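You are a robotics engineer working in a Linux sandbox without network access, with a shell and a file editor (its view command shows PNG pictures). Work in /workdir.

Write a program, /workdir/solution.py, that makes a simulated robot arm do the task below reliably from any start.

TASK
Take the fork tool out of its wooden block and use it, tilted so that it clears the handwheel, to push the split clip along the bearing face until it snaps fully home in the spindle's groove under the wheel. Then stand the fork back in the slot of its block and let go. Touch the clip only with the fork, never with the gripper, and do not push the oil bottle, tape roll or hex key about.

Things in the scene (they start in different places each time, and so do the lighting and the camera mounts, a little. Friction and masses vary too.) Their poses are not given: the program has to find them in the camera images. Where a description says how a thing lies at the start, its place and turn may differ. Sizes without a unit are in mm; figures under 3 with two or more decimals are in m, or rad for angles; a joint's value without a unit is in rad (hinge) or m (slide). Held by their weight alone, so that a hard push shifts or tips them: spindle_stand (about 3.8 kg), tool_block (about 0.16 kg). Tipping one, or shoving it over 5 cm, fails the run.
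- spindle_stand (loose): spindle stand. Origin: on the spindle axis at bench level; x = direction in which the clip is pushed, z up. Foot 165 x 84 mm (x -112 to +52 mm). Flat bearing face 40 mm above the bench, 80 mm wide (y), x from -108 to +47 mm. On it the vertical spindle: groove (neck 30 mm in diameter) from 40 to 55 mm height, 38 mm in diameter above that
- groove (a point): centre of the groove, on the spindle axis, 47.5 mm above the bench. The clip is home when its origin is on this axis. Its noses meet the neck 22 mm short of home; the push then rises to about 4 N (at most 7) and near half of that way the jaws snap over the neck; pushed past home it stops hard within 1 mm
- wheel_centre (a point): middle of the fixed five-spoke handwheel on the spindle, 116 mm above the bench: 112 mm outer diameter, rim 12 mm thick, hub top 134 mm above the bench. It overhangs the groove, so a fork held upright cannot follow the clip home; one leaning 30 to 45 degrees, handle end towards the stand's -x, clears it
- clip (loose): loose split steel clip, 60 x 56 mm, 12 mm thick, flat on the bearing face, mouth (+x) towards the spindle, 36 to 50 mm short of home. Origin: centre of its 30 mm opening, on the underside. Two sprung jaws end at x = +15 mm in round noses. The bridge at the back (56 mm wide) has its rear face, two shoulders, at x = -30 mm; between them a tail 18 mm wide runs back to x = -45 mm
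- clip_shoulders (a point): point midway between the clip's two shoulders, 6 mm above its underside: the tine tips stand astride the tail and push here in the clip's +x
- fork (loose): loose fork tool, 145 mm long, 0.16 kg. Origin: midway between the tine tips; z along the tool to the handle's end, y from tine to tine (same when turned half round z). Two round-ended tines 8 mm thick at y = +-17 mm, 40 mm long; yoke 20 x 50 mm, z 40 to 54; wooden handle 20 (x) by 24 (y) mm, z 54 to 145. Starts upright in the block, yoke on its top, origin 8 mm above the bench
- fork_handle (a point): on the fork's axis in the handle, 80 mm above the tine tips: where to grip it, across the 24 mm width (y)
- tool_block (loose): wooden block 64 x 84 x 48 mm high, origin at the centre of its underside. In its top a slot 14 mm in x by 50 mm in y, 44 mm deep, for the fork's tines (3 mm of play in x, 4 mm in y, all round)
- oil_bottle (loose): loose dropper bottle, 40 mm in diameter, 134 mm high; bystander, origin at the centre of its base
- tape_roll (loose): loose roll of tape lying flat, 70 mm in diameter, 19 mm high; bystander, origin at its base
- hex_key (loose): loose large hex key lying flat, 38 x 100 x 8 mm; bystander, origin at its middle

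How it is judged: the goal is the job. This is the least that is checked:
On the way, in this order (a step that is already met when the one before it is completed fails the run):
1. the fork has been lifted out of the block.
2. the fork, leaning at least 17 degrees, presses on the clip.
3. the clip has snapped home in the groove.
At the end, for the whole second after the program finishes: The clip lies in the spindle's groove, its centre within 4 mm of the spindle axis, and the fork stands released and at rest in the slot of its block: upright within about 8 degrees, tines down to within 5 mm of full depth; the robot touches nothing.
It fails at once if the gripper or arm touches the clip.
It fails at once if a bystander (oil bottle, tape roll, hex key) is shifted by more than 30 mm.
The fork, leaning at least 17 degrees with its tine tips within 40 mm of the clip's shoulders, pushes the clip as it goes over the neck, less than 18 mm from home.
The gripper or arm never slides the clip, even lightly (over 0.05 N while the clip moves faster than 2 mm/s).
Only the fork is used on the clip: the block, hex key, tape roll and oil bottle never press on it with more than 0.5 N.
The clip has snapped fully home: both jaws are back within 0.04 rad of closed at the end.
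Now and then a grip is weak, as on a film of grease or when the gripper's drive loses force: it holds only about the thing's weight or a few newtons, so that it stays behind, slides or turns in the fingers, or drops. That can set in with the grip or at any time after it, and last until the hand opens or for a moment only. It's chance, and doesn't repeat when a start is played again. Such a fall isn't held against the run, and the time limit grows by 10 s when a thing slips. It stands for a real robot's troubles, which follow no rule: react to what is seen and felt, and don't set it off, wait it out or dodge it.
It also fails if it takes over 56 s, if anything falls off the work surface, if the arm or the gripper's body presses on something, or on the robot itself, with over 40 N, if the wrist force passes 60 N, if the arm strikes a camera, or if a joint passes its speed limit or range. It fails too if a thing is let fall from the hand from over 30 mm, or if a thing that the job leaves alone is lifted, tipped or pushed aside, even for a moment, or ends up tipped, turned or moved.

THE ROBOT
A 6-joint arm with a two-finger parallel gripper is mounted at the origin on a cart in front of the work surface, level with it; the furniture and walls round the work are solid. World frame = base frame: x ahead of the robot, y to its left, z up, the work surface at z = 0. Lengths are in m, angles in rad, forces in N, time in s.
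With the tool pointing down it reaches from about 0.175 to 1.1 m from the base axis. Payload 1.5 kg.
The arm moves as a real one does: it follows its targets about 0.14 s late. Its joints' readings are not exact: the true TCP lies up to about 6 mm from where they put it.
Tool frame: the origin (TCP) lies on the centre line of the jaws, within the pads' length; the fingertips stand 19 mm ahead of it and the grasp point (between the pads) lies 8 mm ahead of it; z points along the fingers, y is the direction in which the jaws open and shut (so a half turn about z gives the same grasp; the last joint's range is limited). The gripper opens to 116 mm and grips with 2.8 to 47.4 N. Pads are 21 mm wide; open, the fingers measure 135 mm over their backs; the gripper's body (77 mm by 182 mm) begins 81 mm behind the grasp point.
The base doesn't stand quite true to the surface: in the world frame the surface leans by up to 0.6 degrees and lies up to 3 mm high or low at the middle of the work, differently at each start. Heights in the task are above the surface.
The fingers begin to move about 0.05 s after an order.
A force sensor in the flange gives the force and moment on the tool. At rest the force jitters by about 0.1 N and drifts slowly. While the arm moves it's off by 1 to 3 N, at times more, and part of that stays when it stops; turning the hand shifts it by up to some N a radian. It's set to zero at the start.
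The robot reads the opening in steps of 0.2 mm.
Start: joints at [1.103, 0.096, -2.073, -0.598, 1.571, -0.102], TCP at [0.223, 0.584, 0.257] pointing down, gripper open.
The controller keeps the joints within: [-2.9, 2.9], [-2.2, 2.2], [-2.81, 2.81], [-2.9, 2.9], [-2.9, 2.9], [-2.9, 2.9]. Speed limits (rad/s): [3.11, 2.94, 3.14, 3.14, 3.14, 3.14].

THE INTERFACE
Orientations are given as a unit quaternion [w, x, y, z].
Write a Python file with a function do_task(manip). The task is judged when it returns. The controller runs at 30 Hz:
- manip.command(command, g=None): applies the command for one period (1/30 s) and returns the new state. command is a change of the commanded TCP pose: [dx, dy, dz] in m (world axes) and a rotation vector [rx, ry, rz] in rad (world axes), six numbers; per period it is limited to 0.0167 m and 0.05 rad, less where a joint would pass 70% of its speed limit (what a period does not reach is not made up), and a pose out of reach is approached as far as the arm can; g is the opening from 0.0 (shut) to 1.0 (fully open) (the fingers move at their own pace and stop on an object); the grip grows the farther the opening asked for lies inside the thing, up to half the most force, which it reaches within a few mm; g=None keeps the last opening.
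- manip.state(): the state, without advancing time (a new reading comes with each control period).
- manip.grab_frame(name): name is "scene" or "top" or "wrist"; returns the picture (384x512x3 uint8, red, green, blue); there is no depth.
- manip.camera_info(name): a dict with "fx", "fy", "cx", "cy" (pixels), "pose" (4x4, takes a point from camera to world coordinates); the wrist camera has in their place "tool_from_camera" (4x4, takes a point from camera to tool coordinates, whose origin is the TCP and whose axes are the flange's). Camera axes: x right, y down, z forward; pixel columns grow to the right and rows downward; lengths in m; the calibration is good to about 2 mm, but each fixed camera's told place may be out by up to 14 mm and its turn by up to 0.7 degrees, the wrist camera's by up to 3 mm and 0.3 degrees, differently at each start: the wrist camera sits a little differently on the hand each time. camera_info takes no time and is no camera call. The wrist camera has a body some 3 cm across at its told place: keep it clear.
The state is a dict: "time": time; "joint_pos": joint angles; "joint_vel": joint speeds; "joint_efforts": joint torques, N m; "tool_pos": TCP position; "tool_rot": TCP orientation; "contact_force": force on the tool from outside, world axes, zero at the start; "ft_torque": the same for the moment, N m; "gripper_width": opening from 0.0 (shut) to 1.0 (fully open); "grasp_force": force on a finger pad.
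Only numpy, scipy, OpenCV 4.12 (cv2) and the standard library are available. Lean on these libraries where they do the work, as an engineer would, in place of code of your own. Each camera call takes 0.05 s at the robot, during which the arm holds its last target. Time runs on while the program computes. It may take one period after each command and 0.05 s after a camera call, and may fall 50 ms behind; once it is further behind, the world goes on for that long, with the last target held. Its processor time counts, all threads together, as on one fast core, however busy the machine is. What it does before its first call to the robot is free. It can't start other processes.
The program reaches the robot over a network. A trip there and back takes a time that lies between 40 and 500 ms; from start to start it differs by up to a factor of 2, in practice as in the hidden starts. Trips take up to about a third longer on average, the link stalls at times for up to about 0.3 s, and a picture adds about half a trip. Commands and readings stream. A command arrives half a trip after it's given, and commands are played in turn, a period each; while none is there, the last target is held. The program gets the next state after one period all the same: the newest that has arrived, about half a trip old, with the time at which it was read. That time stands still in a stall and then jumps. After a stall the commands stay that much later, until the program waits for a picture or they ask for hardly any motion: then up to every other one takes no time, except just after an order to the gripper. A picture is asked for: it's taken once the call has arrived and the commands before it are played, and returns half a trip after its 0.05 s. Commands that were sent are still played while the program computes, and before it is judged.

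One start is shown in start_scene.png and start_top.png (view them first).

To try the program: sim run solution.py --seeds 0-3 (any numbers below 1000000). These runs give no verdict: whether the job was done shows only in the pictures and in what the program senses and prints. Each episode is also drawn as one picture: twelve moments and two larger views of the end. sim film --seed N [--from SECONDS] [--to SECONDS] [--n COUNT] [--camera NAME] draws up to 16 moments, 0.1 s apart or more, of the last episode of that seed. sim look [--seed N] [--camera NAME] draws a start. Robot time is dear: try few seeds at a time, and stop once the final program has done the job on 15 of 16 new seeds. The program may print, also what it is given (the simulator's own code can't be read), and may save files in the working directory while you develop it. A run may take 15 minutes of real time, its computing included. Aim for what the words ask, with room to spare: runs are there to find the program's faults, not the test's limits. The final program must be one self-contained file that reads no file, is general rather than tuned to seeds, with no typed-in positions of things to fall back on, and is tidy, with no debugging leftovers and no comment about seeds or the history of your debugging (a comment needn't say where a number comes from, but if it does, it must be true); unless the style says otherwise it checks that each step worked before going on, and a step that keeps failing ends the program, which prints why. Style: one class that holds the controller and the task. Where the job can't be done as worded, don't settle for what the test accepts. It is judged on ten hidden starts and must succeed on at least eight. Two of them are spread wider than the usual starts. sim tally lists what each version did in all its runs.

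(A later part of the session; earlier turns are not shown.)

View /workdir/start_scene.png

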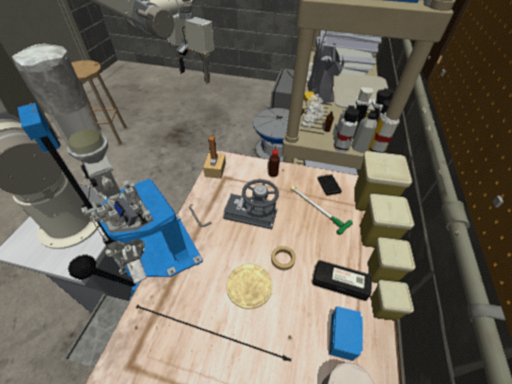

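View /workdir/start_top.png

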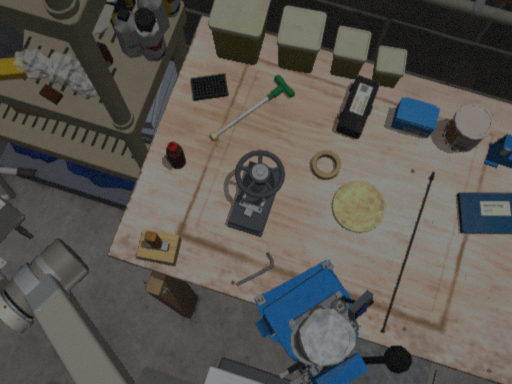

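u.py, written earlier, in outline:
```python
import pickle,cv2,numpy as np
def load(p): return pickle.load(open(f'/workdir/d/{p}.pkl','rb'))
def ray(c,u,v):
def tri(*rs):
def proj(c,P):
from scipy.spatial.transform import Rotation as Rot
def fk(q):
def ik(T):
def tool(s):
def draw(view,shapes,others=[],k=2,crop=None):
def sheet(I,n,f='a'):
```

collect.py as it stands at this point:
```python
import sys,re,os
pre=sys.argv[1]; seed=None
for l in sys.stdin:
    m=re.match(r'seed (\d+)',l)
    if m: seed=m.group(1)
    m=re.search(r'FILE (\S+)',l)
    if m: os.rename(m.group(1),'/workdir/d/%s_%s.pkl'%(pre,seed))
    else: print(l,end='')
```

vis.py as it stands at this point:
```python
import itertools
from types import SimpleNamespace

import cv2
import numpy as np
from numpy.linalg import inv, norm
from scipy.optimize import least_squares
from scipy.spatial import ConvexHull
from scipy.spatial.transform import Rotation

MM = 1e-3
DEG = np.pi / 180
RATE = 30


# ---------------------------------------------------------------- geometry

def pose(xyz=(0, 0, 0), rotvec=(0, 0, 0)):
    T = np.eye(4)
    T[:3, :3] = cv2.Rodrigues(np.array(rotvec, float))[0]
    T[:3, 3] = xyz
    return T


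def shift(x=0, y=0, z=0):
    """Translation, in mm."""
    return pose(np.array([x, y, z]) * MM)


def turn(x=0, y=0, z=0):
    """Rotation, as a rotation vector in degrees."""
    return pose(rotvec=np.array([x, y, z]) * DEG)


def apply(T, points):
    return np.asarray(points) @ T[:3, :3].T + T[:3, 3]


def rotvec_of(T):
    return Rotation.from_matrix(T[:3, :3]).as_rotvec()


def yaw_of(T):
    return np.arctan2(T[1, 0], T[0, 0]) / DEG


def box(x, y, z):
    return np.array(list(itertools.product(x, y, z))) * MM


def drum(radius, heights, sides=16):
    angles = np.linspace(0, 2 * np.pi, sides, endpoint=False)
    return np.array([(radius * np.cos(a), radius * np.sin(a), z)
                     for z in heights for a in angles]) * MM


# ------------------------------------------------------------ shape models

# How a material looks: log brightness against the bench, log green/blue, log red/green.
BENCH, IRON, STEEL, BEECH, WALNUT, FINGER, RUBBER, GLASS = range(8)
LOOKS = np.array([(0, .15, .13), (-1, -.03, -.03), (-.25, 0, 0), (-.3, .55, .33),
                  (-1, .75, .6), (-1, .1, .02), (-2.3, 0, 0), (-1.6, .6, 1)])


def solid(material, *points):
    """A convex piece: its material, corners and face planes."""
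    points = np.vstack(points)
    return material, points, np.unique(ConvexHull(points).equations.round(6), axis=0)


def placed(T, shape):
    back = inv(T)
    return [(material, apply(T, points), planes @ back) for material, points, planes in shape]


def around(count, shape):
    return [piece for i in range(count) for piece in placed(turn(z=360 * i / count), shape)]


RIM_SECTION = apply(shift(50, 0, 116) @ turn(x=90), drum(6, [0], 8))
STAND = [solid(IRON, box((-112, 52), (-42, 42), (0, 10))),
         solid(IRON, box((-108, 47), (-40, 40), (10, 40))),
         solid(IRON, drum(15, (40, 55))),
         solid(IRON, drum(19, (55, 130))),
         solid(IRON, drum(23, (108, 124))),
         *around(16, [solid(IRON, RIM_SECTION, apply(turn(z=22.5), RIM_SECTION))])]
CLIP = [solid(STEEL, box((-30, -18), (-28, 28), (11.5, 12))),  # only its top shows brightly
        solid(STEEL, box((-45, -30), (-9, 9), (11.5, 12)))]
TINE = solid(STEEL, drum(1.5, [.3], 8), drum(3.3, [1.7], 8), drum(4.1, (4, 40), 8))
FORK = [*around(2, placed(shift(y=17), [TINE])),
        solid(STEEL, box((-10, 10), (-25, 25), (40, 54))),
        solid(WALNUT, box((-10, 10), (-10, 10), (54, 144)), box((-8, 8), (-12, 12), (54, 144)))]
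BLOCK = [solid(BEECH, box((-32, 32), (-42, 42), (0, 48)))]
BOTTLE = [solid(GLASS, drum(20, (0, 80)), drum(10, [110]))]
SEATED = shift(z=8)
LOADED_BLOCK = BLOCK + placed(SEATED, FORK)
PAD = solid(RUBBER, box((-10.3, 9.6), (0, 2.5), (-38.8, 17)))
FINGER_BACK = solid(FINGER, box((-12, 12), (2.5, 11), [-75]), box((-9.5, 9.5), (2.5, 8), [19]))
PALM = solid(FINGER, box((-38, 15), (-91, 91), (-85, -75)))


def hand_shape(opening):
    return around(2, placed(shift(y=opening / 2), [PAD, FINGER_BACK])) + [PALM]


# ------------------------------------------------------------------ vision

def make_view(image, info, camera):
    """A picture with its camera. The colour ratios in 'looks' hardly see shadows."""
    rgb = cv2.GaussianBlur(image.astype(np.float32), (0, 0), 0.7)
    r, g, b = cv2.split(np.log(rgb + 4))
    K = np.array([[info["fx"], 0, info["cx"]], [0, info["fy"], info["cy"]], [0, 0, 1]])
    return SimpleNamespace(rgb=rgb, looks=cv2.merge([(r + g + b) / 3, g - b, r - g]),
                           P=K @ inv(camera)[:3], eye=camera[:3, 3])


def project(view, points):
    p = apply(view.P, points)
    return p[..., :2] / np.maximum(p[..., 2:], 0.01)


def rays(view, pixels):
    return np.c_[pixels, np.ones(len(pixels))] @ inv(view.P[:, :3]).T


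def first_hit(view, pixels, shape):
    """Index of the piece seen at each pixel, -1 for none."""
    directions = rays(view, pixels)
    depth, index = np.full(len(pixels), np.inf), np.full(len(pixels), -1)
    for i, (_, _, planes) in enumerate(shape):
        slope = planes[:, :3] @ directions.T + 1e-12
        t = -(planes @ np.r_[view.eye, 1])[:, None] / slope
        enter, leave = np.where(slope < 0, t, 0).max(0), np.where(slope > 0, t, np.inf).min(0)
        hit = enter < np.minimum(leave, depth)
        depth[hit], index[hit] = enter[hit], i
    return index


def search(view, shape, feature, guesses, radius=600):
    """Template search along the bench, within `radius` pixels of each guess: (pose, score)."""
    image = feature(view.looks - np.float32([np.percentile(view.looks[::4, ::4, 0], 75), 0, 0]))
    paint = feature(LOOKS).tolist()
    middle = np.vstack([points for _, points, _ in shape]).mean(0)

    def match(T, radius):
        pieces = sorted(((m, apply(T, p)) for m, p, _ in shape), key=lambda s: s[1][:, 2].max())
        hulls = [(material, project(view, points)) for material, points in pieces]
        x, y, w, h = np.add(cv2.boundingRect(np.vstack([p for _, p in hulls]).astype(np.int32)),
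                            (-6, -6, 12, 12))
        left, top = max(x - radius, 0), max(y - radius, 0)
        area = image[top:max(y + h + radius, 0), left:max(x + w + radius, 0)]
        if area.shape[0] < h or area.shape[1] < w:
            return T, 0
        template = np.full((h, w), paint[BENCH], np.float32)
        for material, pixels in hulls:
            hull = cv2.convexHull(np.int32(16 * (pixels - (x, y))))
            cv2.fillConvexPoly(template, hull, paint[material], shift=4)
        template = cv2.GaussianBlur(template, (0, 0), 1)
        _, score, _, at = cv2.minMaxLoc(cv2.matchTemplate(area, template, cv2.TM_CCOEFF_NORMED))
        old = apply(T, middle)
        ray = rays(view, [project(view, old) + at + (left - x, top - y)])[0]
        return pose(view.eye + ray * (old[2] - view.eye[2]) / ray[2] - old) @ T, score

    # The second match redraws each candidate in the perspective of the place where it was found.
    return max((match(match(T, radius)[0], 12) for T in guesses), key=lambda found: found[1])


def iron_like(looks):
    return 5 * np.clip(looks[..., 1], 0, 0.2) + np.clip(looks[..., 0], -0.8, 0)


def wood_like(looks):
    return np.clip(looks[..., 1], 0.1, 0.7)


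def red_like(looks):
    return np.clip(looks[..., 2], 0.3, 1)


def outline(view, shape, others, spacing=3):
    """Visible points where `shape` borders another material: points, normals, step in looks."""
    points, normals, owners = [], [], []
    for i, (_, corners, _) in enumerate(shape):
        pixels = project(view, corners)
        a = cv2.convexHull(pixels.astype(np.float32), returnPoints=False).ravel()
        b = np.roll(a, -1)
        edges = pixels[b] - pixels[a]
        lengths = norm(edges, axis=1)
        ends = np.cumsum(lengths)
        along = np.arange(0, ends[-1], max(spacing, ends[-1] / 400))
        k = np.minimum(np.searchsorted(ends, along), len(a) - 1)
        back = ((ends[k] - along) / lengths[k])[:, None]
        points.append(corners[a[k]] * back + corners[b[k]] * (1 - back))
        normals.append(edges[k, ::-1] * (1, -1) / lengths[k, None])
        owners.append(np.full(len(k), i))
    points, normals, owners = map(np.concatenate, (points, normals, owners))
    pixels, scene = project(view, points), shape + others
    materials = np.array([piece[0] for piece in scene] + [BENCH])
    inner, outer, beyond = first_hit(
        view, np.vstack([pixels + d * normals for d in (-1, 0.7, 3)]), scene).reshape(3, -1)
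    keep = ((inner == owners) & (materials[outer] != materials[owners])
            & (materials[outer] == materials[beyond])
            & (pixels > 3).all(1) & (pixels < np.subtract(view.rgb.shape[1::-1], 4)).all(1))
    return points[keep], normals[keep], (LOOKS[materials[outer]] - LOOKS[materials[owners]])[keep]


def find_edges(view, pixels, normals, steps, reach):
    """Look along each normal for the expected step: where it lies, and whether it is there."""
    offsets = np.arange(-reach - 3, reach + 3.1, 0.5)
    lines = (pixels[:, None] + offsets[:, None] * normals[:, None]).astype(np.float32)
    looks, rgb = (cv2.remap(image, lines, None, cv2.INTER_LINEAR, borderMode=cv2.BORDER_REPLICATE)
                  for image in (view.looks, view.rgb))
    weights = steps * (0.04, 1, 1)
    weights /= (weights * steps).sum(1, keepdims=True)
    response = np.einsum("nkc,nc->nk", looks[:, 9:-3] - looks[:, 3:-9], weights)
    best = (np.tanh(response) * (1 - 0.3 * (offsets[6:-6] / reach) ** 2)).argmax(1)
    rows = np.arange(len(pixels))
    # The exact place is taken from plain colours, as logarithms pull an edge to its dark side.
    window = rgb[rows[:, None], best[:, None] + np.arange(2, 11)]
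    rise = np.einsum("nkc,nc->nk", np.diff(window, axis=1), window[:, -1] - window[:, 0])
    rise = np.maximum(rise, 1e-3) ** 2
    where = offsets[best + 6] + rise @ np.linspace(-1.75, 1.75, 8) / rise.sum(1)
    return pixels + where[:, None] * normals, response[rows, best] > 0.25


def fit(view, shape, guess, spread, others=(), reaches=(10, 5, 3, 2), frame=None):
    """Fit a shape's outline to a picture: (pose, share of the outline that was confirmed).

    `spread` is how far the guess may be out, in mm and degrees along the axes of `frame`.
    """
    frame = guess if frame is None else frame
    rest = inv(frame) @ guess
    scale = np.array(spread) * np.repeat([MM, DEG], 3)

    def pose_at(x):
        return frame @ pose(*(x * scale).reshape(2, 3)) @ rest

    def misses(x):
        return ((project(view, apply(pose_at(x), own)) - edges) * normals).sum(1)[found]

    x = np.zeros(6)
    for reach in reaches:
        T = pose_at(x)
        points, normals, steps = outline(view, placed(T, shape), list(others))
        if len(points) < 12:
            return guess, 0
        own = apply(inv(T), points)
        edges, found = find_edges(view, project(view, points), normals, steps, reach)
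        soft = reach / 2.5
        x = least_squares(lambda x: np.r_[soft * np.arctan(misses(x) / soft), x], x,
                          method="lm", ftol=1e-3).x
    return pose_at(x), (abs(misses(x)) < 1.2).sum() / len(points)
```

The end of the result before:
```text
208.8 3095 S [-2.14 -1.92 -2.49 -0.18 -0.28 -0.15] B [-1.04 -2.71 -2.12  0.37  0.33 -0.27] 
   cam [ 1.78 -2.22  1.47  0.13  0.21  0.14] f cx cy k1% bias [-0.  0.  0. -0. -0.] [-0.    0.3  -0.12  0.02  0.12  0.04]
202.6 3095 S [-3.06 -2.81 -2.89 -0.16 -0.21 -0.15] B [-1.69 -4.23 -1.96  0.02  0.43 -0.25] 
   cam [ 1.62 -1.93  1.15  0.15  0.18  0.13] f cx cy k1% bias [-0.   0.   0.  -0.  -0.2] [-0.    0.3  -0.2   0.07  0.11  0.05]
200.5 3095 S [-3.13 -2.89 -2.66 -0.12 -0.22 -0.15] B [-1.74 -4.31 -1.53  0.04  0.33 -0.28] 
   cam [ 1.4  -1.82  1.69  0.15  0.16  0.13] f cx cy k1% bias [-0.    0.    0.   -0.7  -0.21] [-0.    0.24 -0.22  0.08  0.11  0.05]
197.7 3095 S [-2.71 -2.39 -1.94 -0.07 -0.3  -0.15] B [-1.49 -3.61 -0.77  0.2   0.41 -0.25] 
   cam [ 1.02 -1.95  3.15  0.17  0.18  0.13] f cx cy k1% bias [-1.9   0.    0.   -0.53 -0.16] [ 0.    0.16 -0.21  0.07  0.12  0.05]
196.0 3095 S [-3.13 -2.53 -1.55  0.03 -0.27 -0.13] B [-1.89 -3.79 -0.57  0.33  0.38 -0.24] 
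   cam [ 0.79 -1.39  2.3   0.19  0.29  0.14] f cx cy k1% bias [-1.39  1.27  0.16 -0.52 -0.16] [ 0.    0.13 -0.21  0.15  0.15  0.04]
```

```bash
cd /workdir; python3 - <<'E'
s=open('vis.py').read()
s=s.replace("""    where = offsets[best + 6] + rise @ np.linspace(-1.75, 1.75, 8) / rise.sum(1)
""","""    where = offsets[best + 6] + rise @ np.linspace(-1.75, 1.75, 8) / rise.sum(1) + EDGE_INSET
""")
s=s.replace("""def make_view(""","""EDGE_INSET = 0.2  # pixels by which seen edges lie inside the sharp-cornered models


def make_view(""")
s=s.replace("""def red_like(looks):
    return np.clip(looks[..., 2], 0.3, 1)


""","")
s=s.replace(", GLASS = range(8)"," = range(7)").replace(", (-1.6, .6, 1)])","])").replace("BOTTLE = [solid(GLASS, drum(20, (0, 80)), drum(10, [110]))]\n","")
s=s.replace('''def first_hit(''','''def on_level(view, pixels, z):
    directions = rays(view, pixels)
    return view.eye + directions * (z - view.eye[2]) / directions[:, 2:]


def first_hit(''')
s=s.replace("""        ray = rays(view, [project(view, old) + at + (left - x, top - y)])[0]
        return pose(view.eye + ray * (old[2] - view.eye[2]) / ray[2] - old) @ T, score
""","""        new = on_level(view, [project(view, old) + at + (left - x, top - y)], old[2])[0]
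        return pose(new - old) @ T, score
""")
open('vis.py','w').write(s)
E
cat > arm.py <<'E'


# ------------------------------------------------------- arm and furniture

SHOULDER, UPPER_ARM, FOREARM = 0.287, 0.4728, 0.4937
WRIST_OFFSET, WRIST_LINK, HAND_LENGTH = 0.0639, 0.1685, 0.2223
FULL_OPENING = 116  # mm
# The gripper's body and the wrist camera as balls in the tool frame: x, y, z, radius.
HAND_BALLS = np.vstack([np.c_[box((-26, 26), np.linspace(-79, 79, 7), (-85, -115, -145)),
                              np.full(42, 0.019)], (0.077, 0.024, -0.161, 0.025)])
# The cell's fixed furniture as upright posts: x, y, radius, height.
FURNITURE = np.array([(0.246, -0.008, 0.040, 0.565),  # hopper of the bench press
                      (0.285, -0.030, 0.055, 0.320),  # its die head
                      (0.300, -0.012, 0.072, 0.200),  # its frame, and two corners of that
                      (0.292, 0.050, 0.027, 0.200),
                      (0.375, -0.012, 0.027, 0.200)])
SHELF_CORNER = np.array([0.612, 0.517])  # the shelving fills everything beyond it in x and y


def arm_posture(T):
    """For a TCP pose: the arm as balls, and how far (rad) it is from joint ends and lock-ups."""
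    wrist = apply(T, (0, 0, -HAND_LENGTH))
    q1 = np.arctan2(wrist[1], wrist[0]) - np.arcsin(min(WRIST_OFFSET / norm(wrist[:2]), 1))
    ahead, left, up = pose(rotvec=(0, 0, q1))[:3, :3].T
    link = np.cross(T[:3, 2], left)
    wrist_bend = np.arcsin(min(norm(link), 1))
    link /= norm(link)
    shoulder, knuckle = SHOULDER * up, wrist - WRIST_LINK * link
    end = knuckle - WRIST_OFFSET * left
    span = end - shoulder
    bend = np.arccos(np.clip((span @ span - UPPER_ARM ** 2 - FOREARM ** 2)
                             / (2 * UPPER_ARM * FOREARM), -1, 1))
    q2 = (np.arctan2(span @ ahead, span[2])
          - np.arctan2(FOREARM * np.sin(bend), UPPER_ARM + FOREARM * np.cos(bend)))
    q4 = np.arctan2(link @ ahead, link[2]) - q2 - bend
    q6 = np.arctan2(-link @ T[:3, 1], link @ T[:3, 0])
    elbow = shoulder + UPPER_ARM * (np.sin(q2) * ahead + np.cos(q2) * up)
    limbs = [(shoulder, elbow, 0.055, 8), (elbow + 0.005 * left, end + 0.005 * left, 0.03, 20),
             (end - 0.04 * left, knuckle, 0.04, 4), (knuckle, wrist, 0.03, 6),
             (wrist - 0.03 * T[:3, 2], wrist + 0.05 * T[:3, 2], 0.03, 3)]
    balls = [np.linspace((*a, radius), (*b, radius), count) for a, b, radius, count in limbs]
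    balls.append(np.c_[apply(T, HAND_BALLS[:, :3]), HAND_BALLS[:, 3]])
    slack = min(2.81 - bend, bend - 0.3, 2.9 - abs(q4), 2.9 - abs(q6), wrist_bend - 0.2)
    return np.vstack(balls), slack


def clearance(poses, posts):
    """Least room (m) that the arm has at any of the TCP poses; joint slack counts as room."""
    postures = [arm_posture(T) for T in poses]
    x, y, z, radius = np.vstack([balls for balls, _ in postures]).T[:, :, None]
    posts = np.vstack([FURNITURE, *posts])
    beside, above = np.hypot(x - posts[:, 0], y - posts[:, 1]) - posts[:, 2], z - posts[:, 3]
    to_posts = (np.hypot(np.maximum(beside, 0), np.maximum(above, 0))
                + np.minimum(np.maximum(beside, above), 0))
    to_shelf = norm(np.maximum(SHELF_CORNER - np.c_[x, y], 0), axis=1)
    return min((np.c_[to_posts, to_shelf, z] - radius).min(),
               0.3 * min(slack for _, slack in postures))


def curve(start, goal, via=(), pivot=np.eye(4)):
    """TCP pose as a function of 0..1: the `pivot` frame runs on a Bezier curve led by `via`."""
    a, b, back = start @ pivot, goal @ pivot, inv(pivot)
    line = BPoly(np.array([a[:3, 3], *via, b[:3, 3]])[:, None], [0, 1])
    rotvec = rotvec_of(b @ inv(a))
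    return lambda u: pose(line(u), u * rotvec) @ pose(-a[:3, 3]) @ a @ back


# -------------------------------------------------------------------- task

LEAN = 35  # degrees
TIP_RADIUS = 4  # mm
TIPS_AT_HOME = -30 - TIP_RADIUS  # mm from the clip's origin when the tips touch its shoulders
PUSH_HEIGHT = 47  # mm, of the tips' centres above the bench
LIFTED = shift(z=66)


def leaning(x, z):
    """The fork's pose with the centres of its tips at x, z (mm) in a frame like the stand's."""
    return shift(x, 0, z) @ turn(y=-LEAN) @ shift(z=-TIP_RADIUS)


def grip_across_y(pitch):
    """TCP pose in the fork's frame, with the hand leaning towards the fork's +x."""
    return shift(z=80) @ turn(y=pitch) @ turn(x=180) @ shift(z=-4)


def grip_across_x(roll):
    """The same for the handle's other two flats, with the hand leaning towards the fork's +y."""
    return shift(z=92) @ turn(x=-roll) @ turn(z=90) @ turn(x=180) @ shift(z=-2)


HOVER = leaning(-84, 72)
STAND_OFF = shift(z=-45)
E
cat > task.py <<'E'


class Failure(Exception):
    """A step did not work."""


class ClipFitter:
    """Controller and task. Poses are 4x4 matrices in the frame of the arm's own readings."""

    def __init__(self, manip):
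        self.manip = manip
        self.state = manip.state()
        self.target = self.tcp
        self.lens = manip.camera_info("wrist")
        self.mount = self.lens["tool_from_camera"]
        self.stand = self.block = self.bottle = self.fork = None
        self.clip = shift(-43, 0, 40)  # in the stand's frame
        self.hold = None  # the fork in the tool frame

    # ---- controller

    @property
    def tcp(self):
        rotation = Rotation.from_quat(self.state["tool_rot"], scalar_first=True)
        return pose(self.state["tool_pos"], rotation.as_rotvec())

    @property
    def opening(self):
        return self.state["gripper_width"] * FULL_OPENING

    def step(self, T, opening=None):
        change = np.r_[T[:3, 3] - self.target[:3, 3], rotvec_of(T @ inv(self.target))]
        self.state = self.manip.command(change, None if opening is None else opening / FULL_OPENING)
        self.target = T

    def pause(self, seconds, opening=None):
        """Stay in place; returns the mean force on the tool."""
        forces = []
        for _ in range(round(seconds * RATE)):
            self.step(self.target, opening)
            forces.append(self.state["contact_force"])
        return np.mean(forces, axis=0)

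    def move(self, goal, via=(), speed=0.2, stop=None):
        """Move smoothly, at a mean `speed`; returns True if `stop` cut the move short."""
        path = curve(self.target, goal, via, np.eye(4) if self.hold is None else self.hold)
        length = norm(np.diff([path(u)[:3, 3] for u in np.linspace(0, 1, 9)], axis=0), axis=1).sum()
        angle = norm(rotvec_of(goal @ inv(self.target)))
        seconds = max(length / speed, angle / 0.7, np.sqrt(length / 0.12), np.sqrt(angle), 0.15)
        for phase in np.linspace(0, np.pi, round(seconds * RATE) + 1)[1:]:
            self.step(path((1 - np.cos(phase)) / 2))
            if stop is not None and stop():
                return True
        return False

    def settle(self):
        """Wait until the arm has reached its target and stands still."""
        for waited in range(2 * RATE):
            self.step(self.target)
            still = abs(self.state["joint_vel"]).max() < 0.012
            there = norm((self.tcp - self.target)[:3, 3]) < 1.5 * MM
            if still and waited >= (8 if there else RATE):
                return

    def resisted(self, direction, limit):
        """A test for whether the force against `direction` has since grown by `limit`."""
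        rest = self.pause(0.1)
        return lambda: (rest - self.state["contact_force"]) @ direction > limit

    def set_opening(self, opening):
        """Open or shut the fingers (mm) and wait for them to stop."""
        self.pause(0.3, opening)
        for _ in range(20):
            before, then = self.opening, self.state["time"]
            self.pause(0.1)
            done = abs(self.opening - opening) < 2 or self.state["grasp_force"] > 0.3
            if done and self.state["time"] > then and abs(self.opening - before) < 0.3:
                return

    # ---- seeing

    def look(self):
        """A wrist picture taken at rest, and the shape of the hand that hides part of it."""
        self.settle()
        image = self.manip.grab_frame("wrist")
        self.state = self.manip.state()
        return (make_view(image, self.lens, self.tcp @ self.mount),
                placed(self.tcp, hand_shape(self.opening)))

    def calibrate_mount(self):
        """Correct the wrist camera's place from where it sees the finger pads."""
        image, hand = self.manip.grab_frame("wrist"), hand_shape(self.opening)
        pads = [piece for piece in hand if piece[0] == RUBBER]
        rest = [piece for piece in hand if piece[0] != RUBBER]
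        mount = self.mount
        for reach in (10, 5, 2):
            error, seen = fit(make_view(image, self.lens, mount), pads, np.eye(4),
                              (4, 4, 4, 0, 0, 0), rest, [reach])
            mount = inv(error) @ mount
        if seen > 0.5:
            self.mount = mount

    def survey(self):
        """Find stand, block and bottle from above, then measure them with the wrist camera."""
        info = self.manip.camera_info("top")
        top = make_view(self.manip.grab_frame("top"), info, info["pose"])
        middle = pose(on_level(top, [(info["cx"], info["cy"])], 0)[0])
        turns = [middle @ turn(z=yaw) for yaw in range(-90, 270, 12)]
        stand, stand_score = search(top, STAND, iron_like, turns)
        block, block_score = search(top, LOADED_BLOCK, wood_like, turns[:15])
        if min(stand_score, block_score) < 0.55:
            raise Failure("the top camera does not show both the stand and the block")
        self.stand, _ = fit(top, STAND, stand, (10, 10, 0, 0, 0, 8), reaches=(4, 2))
        self.block, _ = fit(top, LOADED_BLOCK, block, (10, 10, 0, 0, 0, 8), reaches=(4, 2))
        self.bottle = self.find_bottle(top)

        self.move(self.survey_pose())
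        view, hand = self.look()
        block, _ = search(view, LOADED_BLOCK, wood_like, [self.block], 45)
        block, block_seen = fit(view, LOADED_BLOCK, block, (10, 10, 4, .3, .3, 8), hand)
        error = pose((block - self.block)[:3, 3])
        stand, stand_seen = fit(view, STAND, error @ self.stand, (8, 8, 2, .3, .3, 3), hand)
        if min(block_seen, stand_seen) < 0.45:
            raise Failure("the wrist camera does not confirm the stand and the block")
        self.stand, self.bottle = stand, apply(error, self.bottle)
        self.block = block if block[:3, 0] @ stand[:3, 0] > 0 else block @ turn(z=180)
        self.fork = self.block @ SEATED

    @staticmethod
    def find_bottle(top):
        """The bottle's red cap is the reddest spot outside the shelving."""
        red, green, _ = cv2.split(cv2.GaussianBlur(top.rgb, (0, 0), 2))
        rows, columns = np.indices(red.shape).reshape(2, -1)
        spots = on_level(top, np.c_[columns, rows], 0.105)
        redness = ((red - green) / (green + 20)).ravel()
        return spots[np.where(spots[:, 1] < SHELF_CORNER[1], redness, 0).argmax()]

    def see_hold(self, view, others):
        """Measure how the fork sits in the fingers; returns how far (mm) it has moved in them."""
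        fork, seen = fit(view, FORK, self.tcp @ self.hold, (3, .7, 3, .7, 4, .7), others,
                         frame=self.tcp)
        if seen < 0.45:
            raise Failure("the fork is not where the fingers took it")
        before, self.hold = self.hold, inv(self.tcp) @ fork
        return norm((self.hold - before)[:3, 3]) / MM

    def see_stand(self):
        """Measure the stand, the clip and the held fork in one picture."""
        view, hand = self.look()
        others = hand + placed(self.block, BLOCK)
        stand, seen = fit(view, STAND, self.stand, (2, 2, 3, .3, .3, .7),
                          others + placed(self.tcp @ self.hold, FORK))
        if seen < 0.4:
            raise Failure("the stand is not where it was")
        self.stand = stand
        others += placed(stand, STAND)
        self.see_hold(view, others + placed(stand @ self.clip, CLIP))
        others += placed(self.tcp @ self.hold, FORK)
        clip, seen = fit(view, CLIP, stand @ self.clip, (8, 3, 0, 0, 0, 4), others)
        if seen < 0.3:
            raise Failure("the clip cannot be seen")
        self.clip = inv(stand) @ clip

    def see_block(self):
        """Measure the block and the held fork in one picture."""
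        view, hand = self.look()
        block, seen = fit(view, BLOCK, self.block, (2, 2, .5, 0, 0, 2),
                          hand + placed(self.tcp @ self.hold, FORK))
        if seen < 0.4:
            raise Failure("the block is not where it was")
        self.block = block
        return self.see_hold(view, hand + placed(block, BLOCK) + placed(self.stand, STAND))

    # ---- planning

    def room(self, poses):
        return clearance(poses, [(*self.stand[:2, 3], 0.056, 0.125), (*self.block[:2, 3], 0.05, 0.05),
                                 (*self.bottle[:2], 0.022, 0.095), (*self.bottle[:2], 0.012, 0.134)])

    def survey_pose(self):
        """A pose with room for the arm from which the wrist camera sees both stand and block."""
        centre = pose((apply(self.stand, (-0.03, 0, 0)) + self.block[:3, 3]) / 2)
        poses = [centre @ turn(z=yaw) @ turn(y=tilt) @ turn(x=180) @ shift(-45, -24, -340)
                 for tilt in (10, 20, 30) for yaw in (90, 110, 130)]
        return max(poses, key=lambda T: min(self.room([T]), 0.05))

    def detour(self):
        """A point that leads the fork's tips round the back of the handwheel."""
        x, y, _ = apply(inv(self.stand), self.block[:3, 3])
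        return [apply(self.stand, (min(x, -0.12), 0.8 * y, 0.085))]

    def choose_grip(self):
        """The grip that leaves the arm most room, from picking the fork up to the end of the push."""
        def room_with(grip):
            pick = self.block @ SEATED @ grip
            carry = curve(self.block @ LIFTED @ grip, self.stand @ HOVER @ grip, self.detour(), inv(grip))
            push = [self.stand @ leaning(x, PUSH_HEIGHT) @ grip for x in (-88, -60, TIPS_AT_HOME)]
            return self.room([pick, pick @ STAND_OFF, *map(carry, np.linspace(0, 1, 7)), *push])

        grips = [grip_across_x(roll) for roll in (40, 45, 35, 50, 30, 55, 25, 60, 20, 65, 70)]
        return max(grips, key=lambda grip: min(room_with(grip), 0.035))

    # ---- steps of the job

    def take_fork(self):
        grip = self.choose_grip()
        near = self.fork @ grip @ STAND_OFF
        self.step(self.target, 56)
        self.move(near, [near[:3, 3] + (0, 0, 0.1)])
        view, hand = self.look()
        hand += placed(self.stand, STAND)
        self.block, seen = fit(view, LOADED_BLOCK, self.block, (2, 2, 4, .3, .3, 1), hand)
        self.fork, seen = fit(view, FORK, self.block @ SEATED, (1.5, 1.5, 0, 0, 0, 2),
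                              hand + placed(self.block, BLOCK), (5, 2))
        self.move(self.fork @ grip, speed=0.06)
        self.settle()
        self.set_opening(0)
        self.hold = inv(grip)
        self.see_block()
        self.move(pose((0, 0, 0.058)) @ self.target, speed=0.05)
        self.see_block()

    def push_line(self):
        """Frame on the spindle axis, at bench level, whose x runs from the clip to its home."""
        x, y, _ = apply(self.clip, (-0.03, 0, 0))
        return self.stand @ pose(rotvec=(0, 0, np.arctan2(-y, -x)))

    def push_clip(self):
        self.move(self.stand @ HOVER @ inv(self.hold), self.detour(), speed=0.14)
        self.see_stand()
        line = self.push_line()
        start = TIPS_AT_HOME + self.clip[0, 3] / MM - 6
        self.move(line @ leaning(start, 60) @ inv(self.hold), speed=0.04)
        self.move(line @ leaning(start, PUSH_HEIGHT) @ inv(self.hold), speed=0.02)
        self.see_stand()
        line = self.push_line()
        self.move(line @ leaning(start + 2, PUSH_HEIGHT) @ inv(self.hold), speed=0.02)
        stop = self.resisted(line[:3, 0], 10)
        self.move(line @ leaning(TIPS_AT_HOME - 2, PUSH_HEIGHT) @ inv(self.hold), speed=0.018, stop=stop)
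        self.move(line @ leaning(TIPS_AT_HOME + 3, PUSH_HEIGHT) @ inv(self.hold), speed=0.004, stop=stop)
        self.pause(0.3)
        self.move(line @ leaning(TIPS_AT_HOME - 6, PUSH_HEIGHT) @ inv(self.hold), speed=0.02)
        self.clip = shift(z=40)
        self.see_stand()
        self.move(self.stand @ HOVER @ inv(self.hold), [apply(line, (-0.07, 0, 0.045))], speed=0.06)
        self.see_stand()

    def return_fork(self):
        self.move(self.block @ LIFTED @ inv(self.hold), self.detour(), speed=0.14)
        self.see_block()
        self.move(self.block @ shift(z=54) @ inv(self.hold), speed=0.03)
        self.settle()
        stop = self.resisted((0, 0, -1), 6)
        self.move(self.block @ SEATED @ inv(self.hold), speed=0.03, stop=stop)
        self.see_block()
        self.set_opening(56)
        self.hold = None
        self.move(self.target @ STAND_OFF, speed=0.08)
        view, hand = self.look()
        self.fork, seen = fit(view, FORK, self.block @ SEATED, (2, 2, 4, 3, 3, 3),
                              hand + placed(self.block, BLOCK) + placed(self.stand, STAND))

    def run(self):
        self.calibrate_mount()
        self.survey()
        self.take_fork()
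        self.push_clip()
        self.return_fork()


def do_task(manip):
    try:
        ClipFitter(manip).run()
    except Failure as failure:
        print(f"Stopped: {failure}")
E
cat > dbg.py <<'E'


import pickle, os, traceback, time
def _pp(T): return np.r_[T[:3,3]*1000,Rotation.from_matrix(T[:3,:3]).as_euler('xyz',degrees=True)].round(1)
class _M:
    def __init__(s,m): s.m=m; s.log=[]; s.pics=[]; s.o=None
    def command(s,c,g=None):
        st=s.m.command(c,g); s.log.append((s.o.target,st,g)); return st
    def state(s): return s.m.state()
    def camera_info(s,n): return s.m.camera_info(n)
    def grab_frame(s,n):
        im=s.m.grab_frame(n); s.pics.append(dict(name=n,im=im,state=s.m.state(),info=s.m.camera_info(n),mount=s.o.mount,fits=[],pre={k:v for k,v in vars(s.o).items() if k not in('manip',)})); return im
_do=do_task
def do_task(manip):
    global fit
    np.set_printoptions(suppress=True,linewidth=200)
    M=_M(manip); _fit=fit; _init=ClipFitter.__init__; _cg=ClipFitter.choose_grip
    def init(s,m): M.o=s; _init(s,m)
    def cg(s,*a):
        g=_cg(s,*a); print('grip',_pp(g),'tilt %.0f'%(np.arccos(-g[2,2])/DEG),'room pick %.0f push %.0f'%(1e3*s.room([s.block@SEATED@g,s.block@SEATED@g@STAND_OFF]),1e3*s.room([s.stand@leaning(x,47)@g for x in(-88,-60,-34)]))); return g
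    ClipFitter.__init__=init; ClipFitter.choose_grip=cg
    def fit(view,shape,*a,**k):
        T,q=_fit(view,shape,*a,**k)
        n=next((n for n in('STAND','CLIP','FORK','BLOCK','LOADED_BLOCK') if globals()[n] is shape),'pads')
        M.pics[-1]['fits'].append((n,T,q)); return T,q
    try: _do(M)
    except Exception: print(traceback.format_exc())
    finally:
        f='/workdir/d/tmp_%d_%d.pkl'%(os.getpid(),time.time()*1000)
        pickle.dump((M.log,M.pics),open(f,'wb')); print('FILE',f)
E
sed -i 's/^from scipy.optimize/from scipy.interpolate import BPoly\nfrom scipy.optimize/' vis.py
cat > mk.sh <<'E'
cat head.py vis.py arm.py task.py > solution.py; cat solution.py dbg.py > dev.py
E
echo '"""Push the split clip home with the fork."""' > head.py; sh mk.sh
cat > show.py <<'E'
import sys
from u import *
import solution as S
from solution import *
def report(seed,pic=True):
  log,pics=load('r_%s'%seed);I=[]
  for p in pics:
    T=tool(p['state']);best={}
    for n,X,q in p['fits']:
        if n not in best or q>=best[n][1] or n=='pads': best[n]=(X,q)
    s='%5.1f %s w%.1f f%.1f '%(p['state']['time'],p['name'],p['state']['gripper_width']*116,p['state']['grasp_force'])
    st=best.get('STAND',(p['pre']['stand'],))[0];bl=best.get('BLOCK',best.get('LOADED_BLOCK',(p['pre']['block'],)))[0]
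    for n,(X,q) in best.items():
        if n=='CLIP': s+=f'| clip {pp(inv(st)@X)[[0,1,5]]} {q:.2f} '
        elif n=='FORK': s+=f'| hold {pp(inv(T)@X)[:3]} rel {pp(inv(st if "STAND" in best else bl)@X@shift(z=4*("STAND" in best)))} {q:.2f} '
        else: s+=f'| {n[:5]} {pp(X)[[0,1,2,5]]} {q:.2f} '
    print(s)
    if pic and p['name']=='wrist' and 'pads' not in best:
        v=make_view(p['im'],p['info'],T@p['mount'])
        im=draw(v,[placed(X,getattr(S,n)) for n,(X,q) in best.items()],placed(T,hand_shape(p['state']['gripper_width']*116)),2,(70,0,410,300));cv2.putText(im,'%.1f'%p['state']['time'],(5,20),0,.7,(255,255,255),2);I.append(im)
  if pic: sheet(I[int(sys.argv[2]) if len(sys.argv)>2 else 0:][:12],3)
if __name__=='__main__': report(sys.argv[1])
E
cat > c5.py <<'E'
from u import *
from solution import *
import time
T=load('tops');o=ClipFitter.__new__(ClipFitter)
for s,(S,B,_) in load('poses').items():
    im,c=T[s];o.stand,o.block=S,B;o.bottle=o.find_bottle(make_view(im,c,c['pose']))
    R=[];r0=ClipFitter.room;o.room=lambda P:(R.append(r0(o,P)),R[-1])[1];t=time.process_time();g=o.choose_grip();t=time.process_time()-t;del o.room
    print(s,o.bottle[:2].round(2),'survey %.0f'%(1e3*o.room([o.survey_pose()])),'tilt %.0f room %.0f'%(np.arccos(-g[2,2])/DEG,max(R)*1e3),round(t,2))
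E
python3 c5.py; sim run dev.py --seeds 10 | python3 collect.py r; python3 show.py 10
```

View /workdir/pics/a.png

```text
100 [0.6  0.37] survey 79 tilt 30 room 48 0.12
101 [0.57 0.34] survey 93 tilt 40 room 36 0.11
102 [0.58 0.35] survey 65 tilt 40 room 44 0.12
103 [0.6  0.41] survey 70 tilt 65 room 16 0.11
104 [0.6 0.4] survey 98 tilt 40 room 64 0.11
105 [0.58 0.36] survey 97 tilt 40 room 54 0.12
106 [0.58 0.4 ] survey 68 tilt 40 room 4 0.11
107 [0.61 0.34] survey 106 tilt 20 room -5 0.11
108 [0.61 0.34] survey 61 tilt 40 room 46 0.13
109 [0.6  0.37] survey 80 tilt 40 room 31 0.11
110 [0.63 0.39] survey 83 tilt 45 room 17 0.11
111 [0.59 0.38] survey 74 tilt 50 room 28 0.13
112 [0.6  0.36] survey 97 tilt 25 room 39 0.12
113 [0.6 0.4] survey 91 tilt 40 room 55 0.11
114 [0.58 0.41] survey 72 tilt 40 room 8 0.14
115 [0.6  0.42] survey 75 tilt 50 room 34 0.14
116 [0.59 0.35] survey 98 tilt 35 room 28 0.13
117 [0.64 0.41] survey 63 tilt 40 room 40 0.13
118 [0.57 0.42] survey 81 tilt 20 room 23 0.13
119 [0.59 0.34] survey 74 tilt 40 room 57 0.11
120 [0.58 0.38] survey 69 tilt 50 room 46 0.11
121 [0.61 0.33] survey 71 tilt 40 room 32 0.11
122 [0.62 0.37] survey 99 tilt 40 room 67 0.13
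123 [0.61 0.37] survey 71 tilt 25 room 40 0.13
124 [0.61 0.37] survey 88 tilt 45 room 5 0.13
125 [0.63 0.41] survey 95 tilt 50 room 28 0.13
126 [0.58 0.41] survey 66 tilt 55 room -14 0.13
127 [0.65 0.42] survey 93 tilt 25 room -7 0.11
128 [0.65 0.4 ] survey 85 tilt 40 room 61 0.13
129 [0.63 0.39] survey 57 tilt 65 room 23 0.13
130 [0.61 0.37] survey 55 tilt 40 room 57 0.12
131 [0.59 0.38] survey 58 tilt 25 room 26 0.11
132 [0.64 0.39] survey 89 tilt 45 room 53 0.11
133 [0.59 0.34] survey 79 tilt 40 room 50 0.13
134 [0.57 0.4 ] survey 113 tilt 40 room 65 0.14
135 [0.63 0.41] survey 81 tilt 25 room 3 0.13
136 [0.59 0.41] survey 102 tilt 20 room 36 0.12
137 [0.58 0.35] survey 61 tilt 45 room 40 0.13
138 [0.62 0.36] survey 85 tilt 55 room -1 0.13
139 [0.6  0.42] survey 73 tilt 25 room 44 0.11
140 [0.61 0.4 ] survey 76 tilt 40 room 57 0.11
141 [0.59 0.36] survey 75 tilt 40 room 56 0.13
142 [0.61 0.38] survey 66 tilt 40 room 33 0.11
143 [0.62 0.41] survey 77 tilt 55 room 27 0.11
144 [0.6  0.38] survey 57 tilt 30 room 17 0.11
145 [0.58 0.36] survey 57 tilt 55 room 22 0.11
146 [0.64 0.38] survey 72 tilt 40 room 57 0.13
147 [0.63 0.38] survey 81 tilt 30 room 17 0.11
0 [0.62 0.37] survey 106 tilt 20 room 16 0.13
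1 [0.58 0.38] survey 115 tilt 65 room 34 0.13
2 [0.58 0.35] survey 102 tilt 20 room 24 0.13
3 [0.56 0.39] survey 74 tilt 35 room 11 0.11
4 [0.62 0.38] survey 72 tilt 40 room 56 0.11
5 [0.57 0.34] survey 90 tilt 40 room 43 0.11
6 [0.59 0.35] survey 66 tilt 50 room 49 0.11
7 [0.64 0.39] survey 90 tilt 35 room 45 0.11
8 [0.6  0.41] survey 75 tilt 70 room 32 0.11
9 [0.62 0.35] survey 73 tilt 45 room 16 0.11
10 [0.61 0.38] survey 75 tilt 40 room 59 0.11
11 [0.61 0.4 ] survey 77 tilt 20 room 22 0.11
seed 10: ran (20.22 s, 0.51 s of it while the program computed)
  peaks (forces smoothed over 0.04 s; joint_speed as a share of its limit): {'wrist_N': 28.12, 'joint_speed': 0.25}
  printed:
    grip [ -0.    1.3  93.5 180.   40.   90. ] tilt 40 room pick 90 push 53
    Stopped: the clip cannot be seen
seed 10 drawn, picture: /workdir/pics/film_17_10.png
1 run
  0.1 wrist w115.9 f0.0 | pads [-0.   0.  -0.1  0. ] 0.97 
  0.2 top w115.9 f0.0 | STAND [546.4 169.2   0.  -15.9] 0.92 | LOADE [363.1 320.   -0.   -7.6] 0.82 
  3.0 wrist w115.9 f0.0 | LOADE [365.3 314.4   5.4  -7.9] 0.88 | STAND [549.9 165.7   7.  -15. ] 0.92 
  5.3 wrist w56.1 f0.0 | LOADE [365.6 316.3   6.8  -7.6] 0.91 | hold [ 58.7  -0.4 117. ] rel [-0.2 -1.2  8.   0.   0.  -1. ] 0.82 
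  7.5 wrist w20.0 f23.6 | BLOCK [365.7 316.4   7.2  -7.4] 1.00 | hold [58.7 -0.2 72.6] rel [-0.2 -1.1  8.8  0.4 -0.1 -0.9] 0.83 
  9.1 wrist w19.8 f23.7 | BLOCK [364.7 316.5   7.3  -8.3] 0.97 | hold [62.2 -0.3 72.9] rel [ 0.   1.5 63.8  2.  -0.1 -0.6] 0.90 
 11.1 wrist w19.8 f23.7 | STAND [549.6 166.2   5.4 -14.3] 0.72 | hold [61.2 -0.5 75.4] rel [-83.   -1.   73.4  -0.6 -35.1  -0.3] 0.75 | clip [-42.2   6.2   3.4] 0.45 
 13.3 wrist w20.2 f24.2 | STAND [549.4 165.6   5.3 -14.7] 0.70 | hold [58.2  1.3 78.6] rel [-75.4   3.9  53.5  -2.3 -36.9  -3.2] 0.68 | clip [-41.2   5.1  -1.7] 0.56 
 18.8 wrist w20.0 f23.4 | STAND [549.1 165.1   5.3 -14.9] 0.73 | hold [61.4  1.1 74.4] rel [-39.8   9.4  48.8   4.3 -35.1  -5.3] 0.58 | clip [-6.3  3.9 -2.7] 0.29
```

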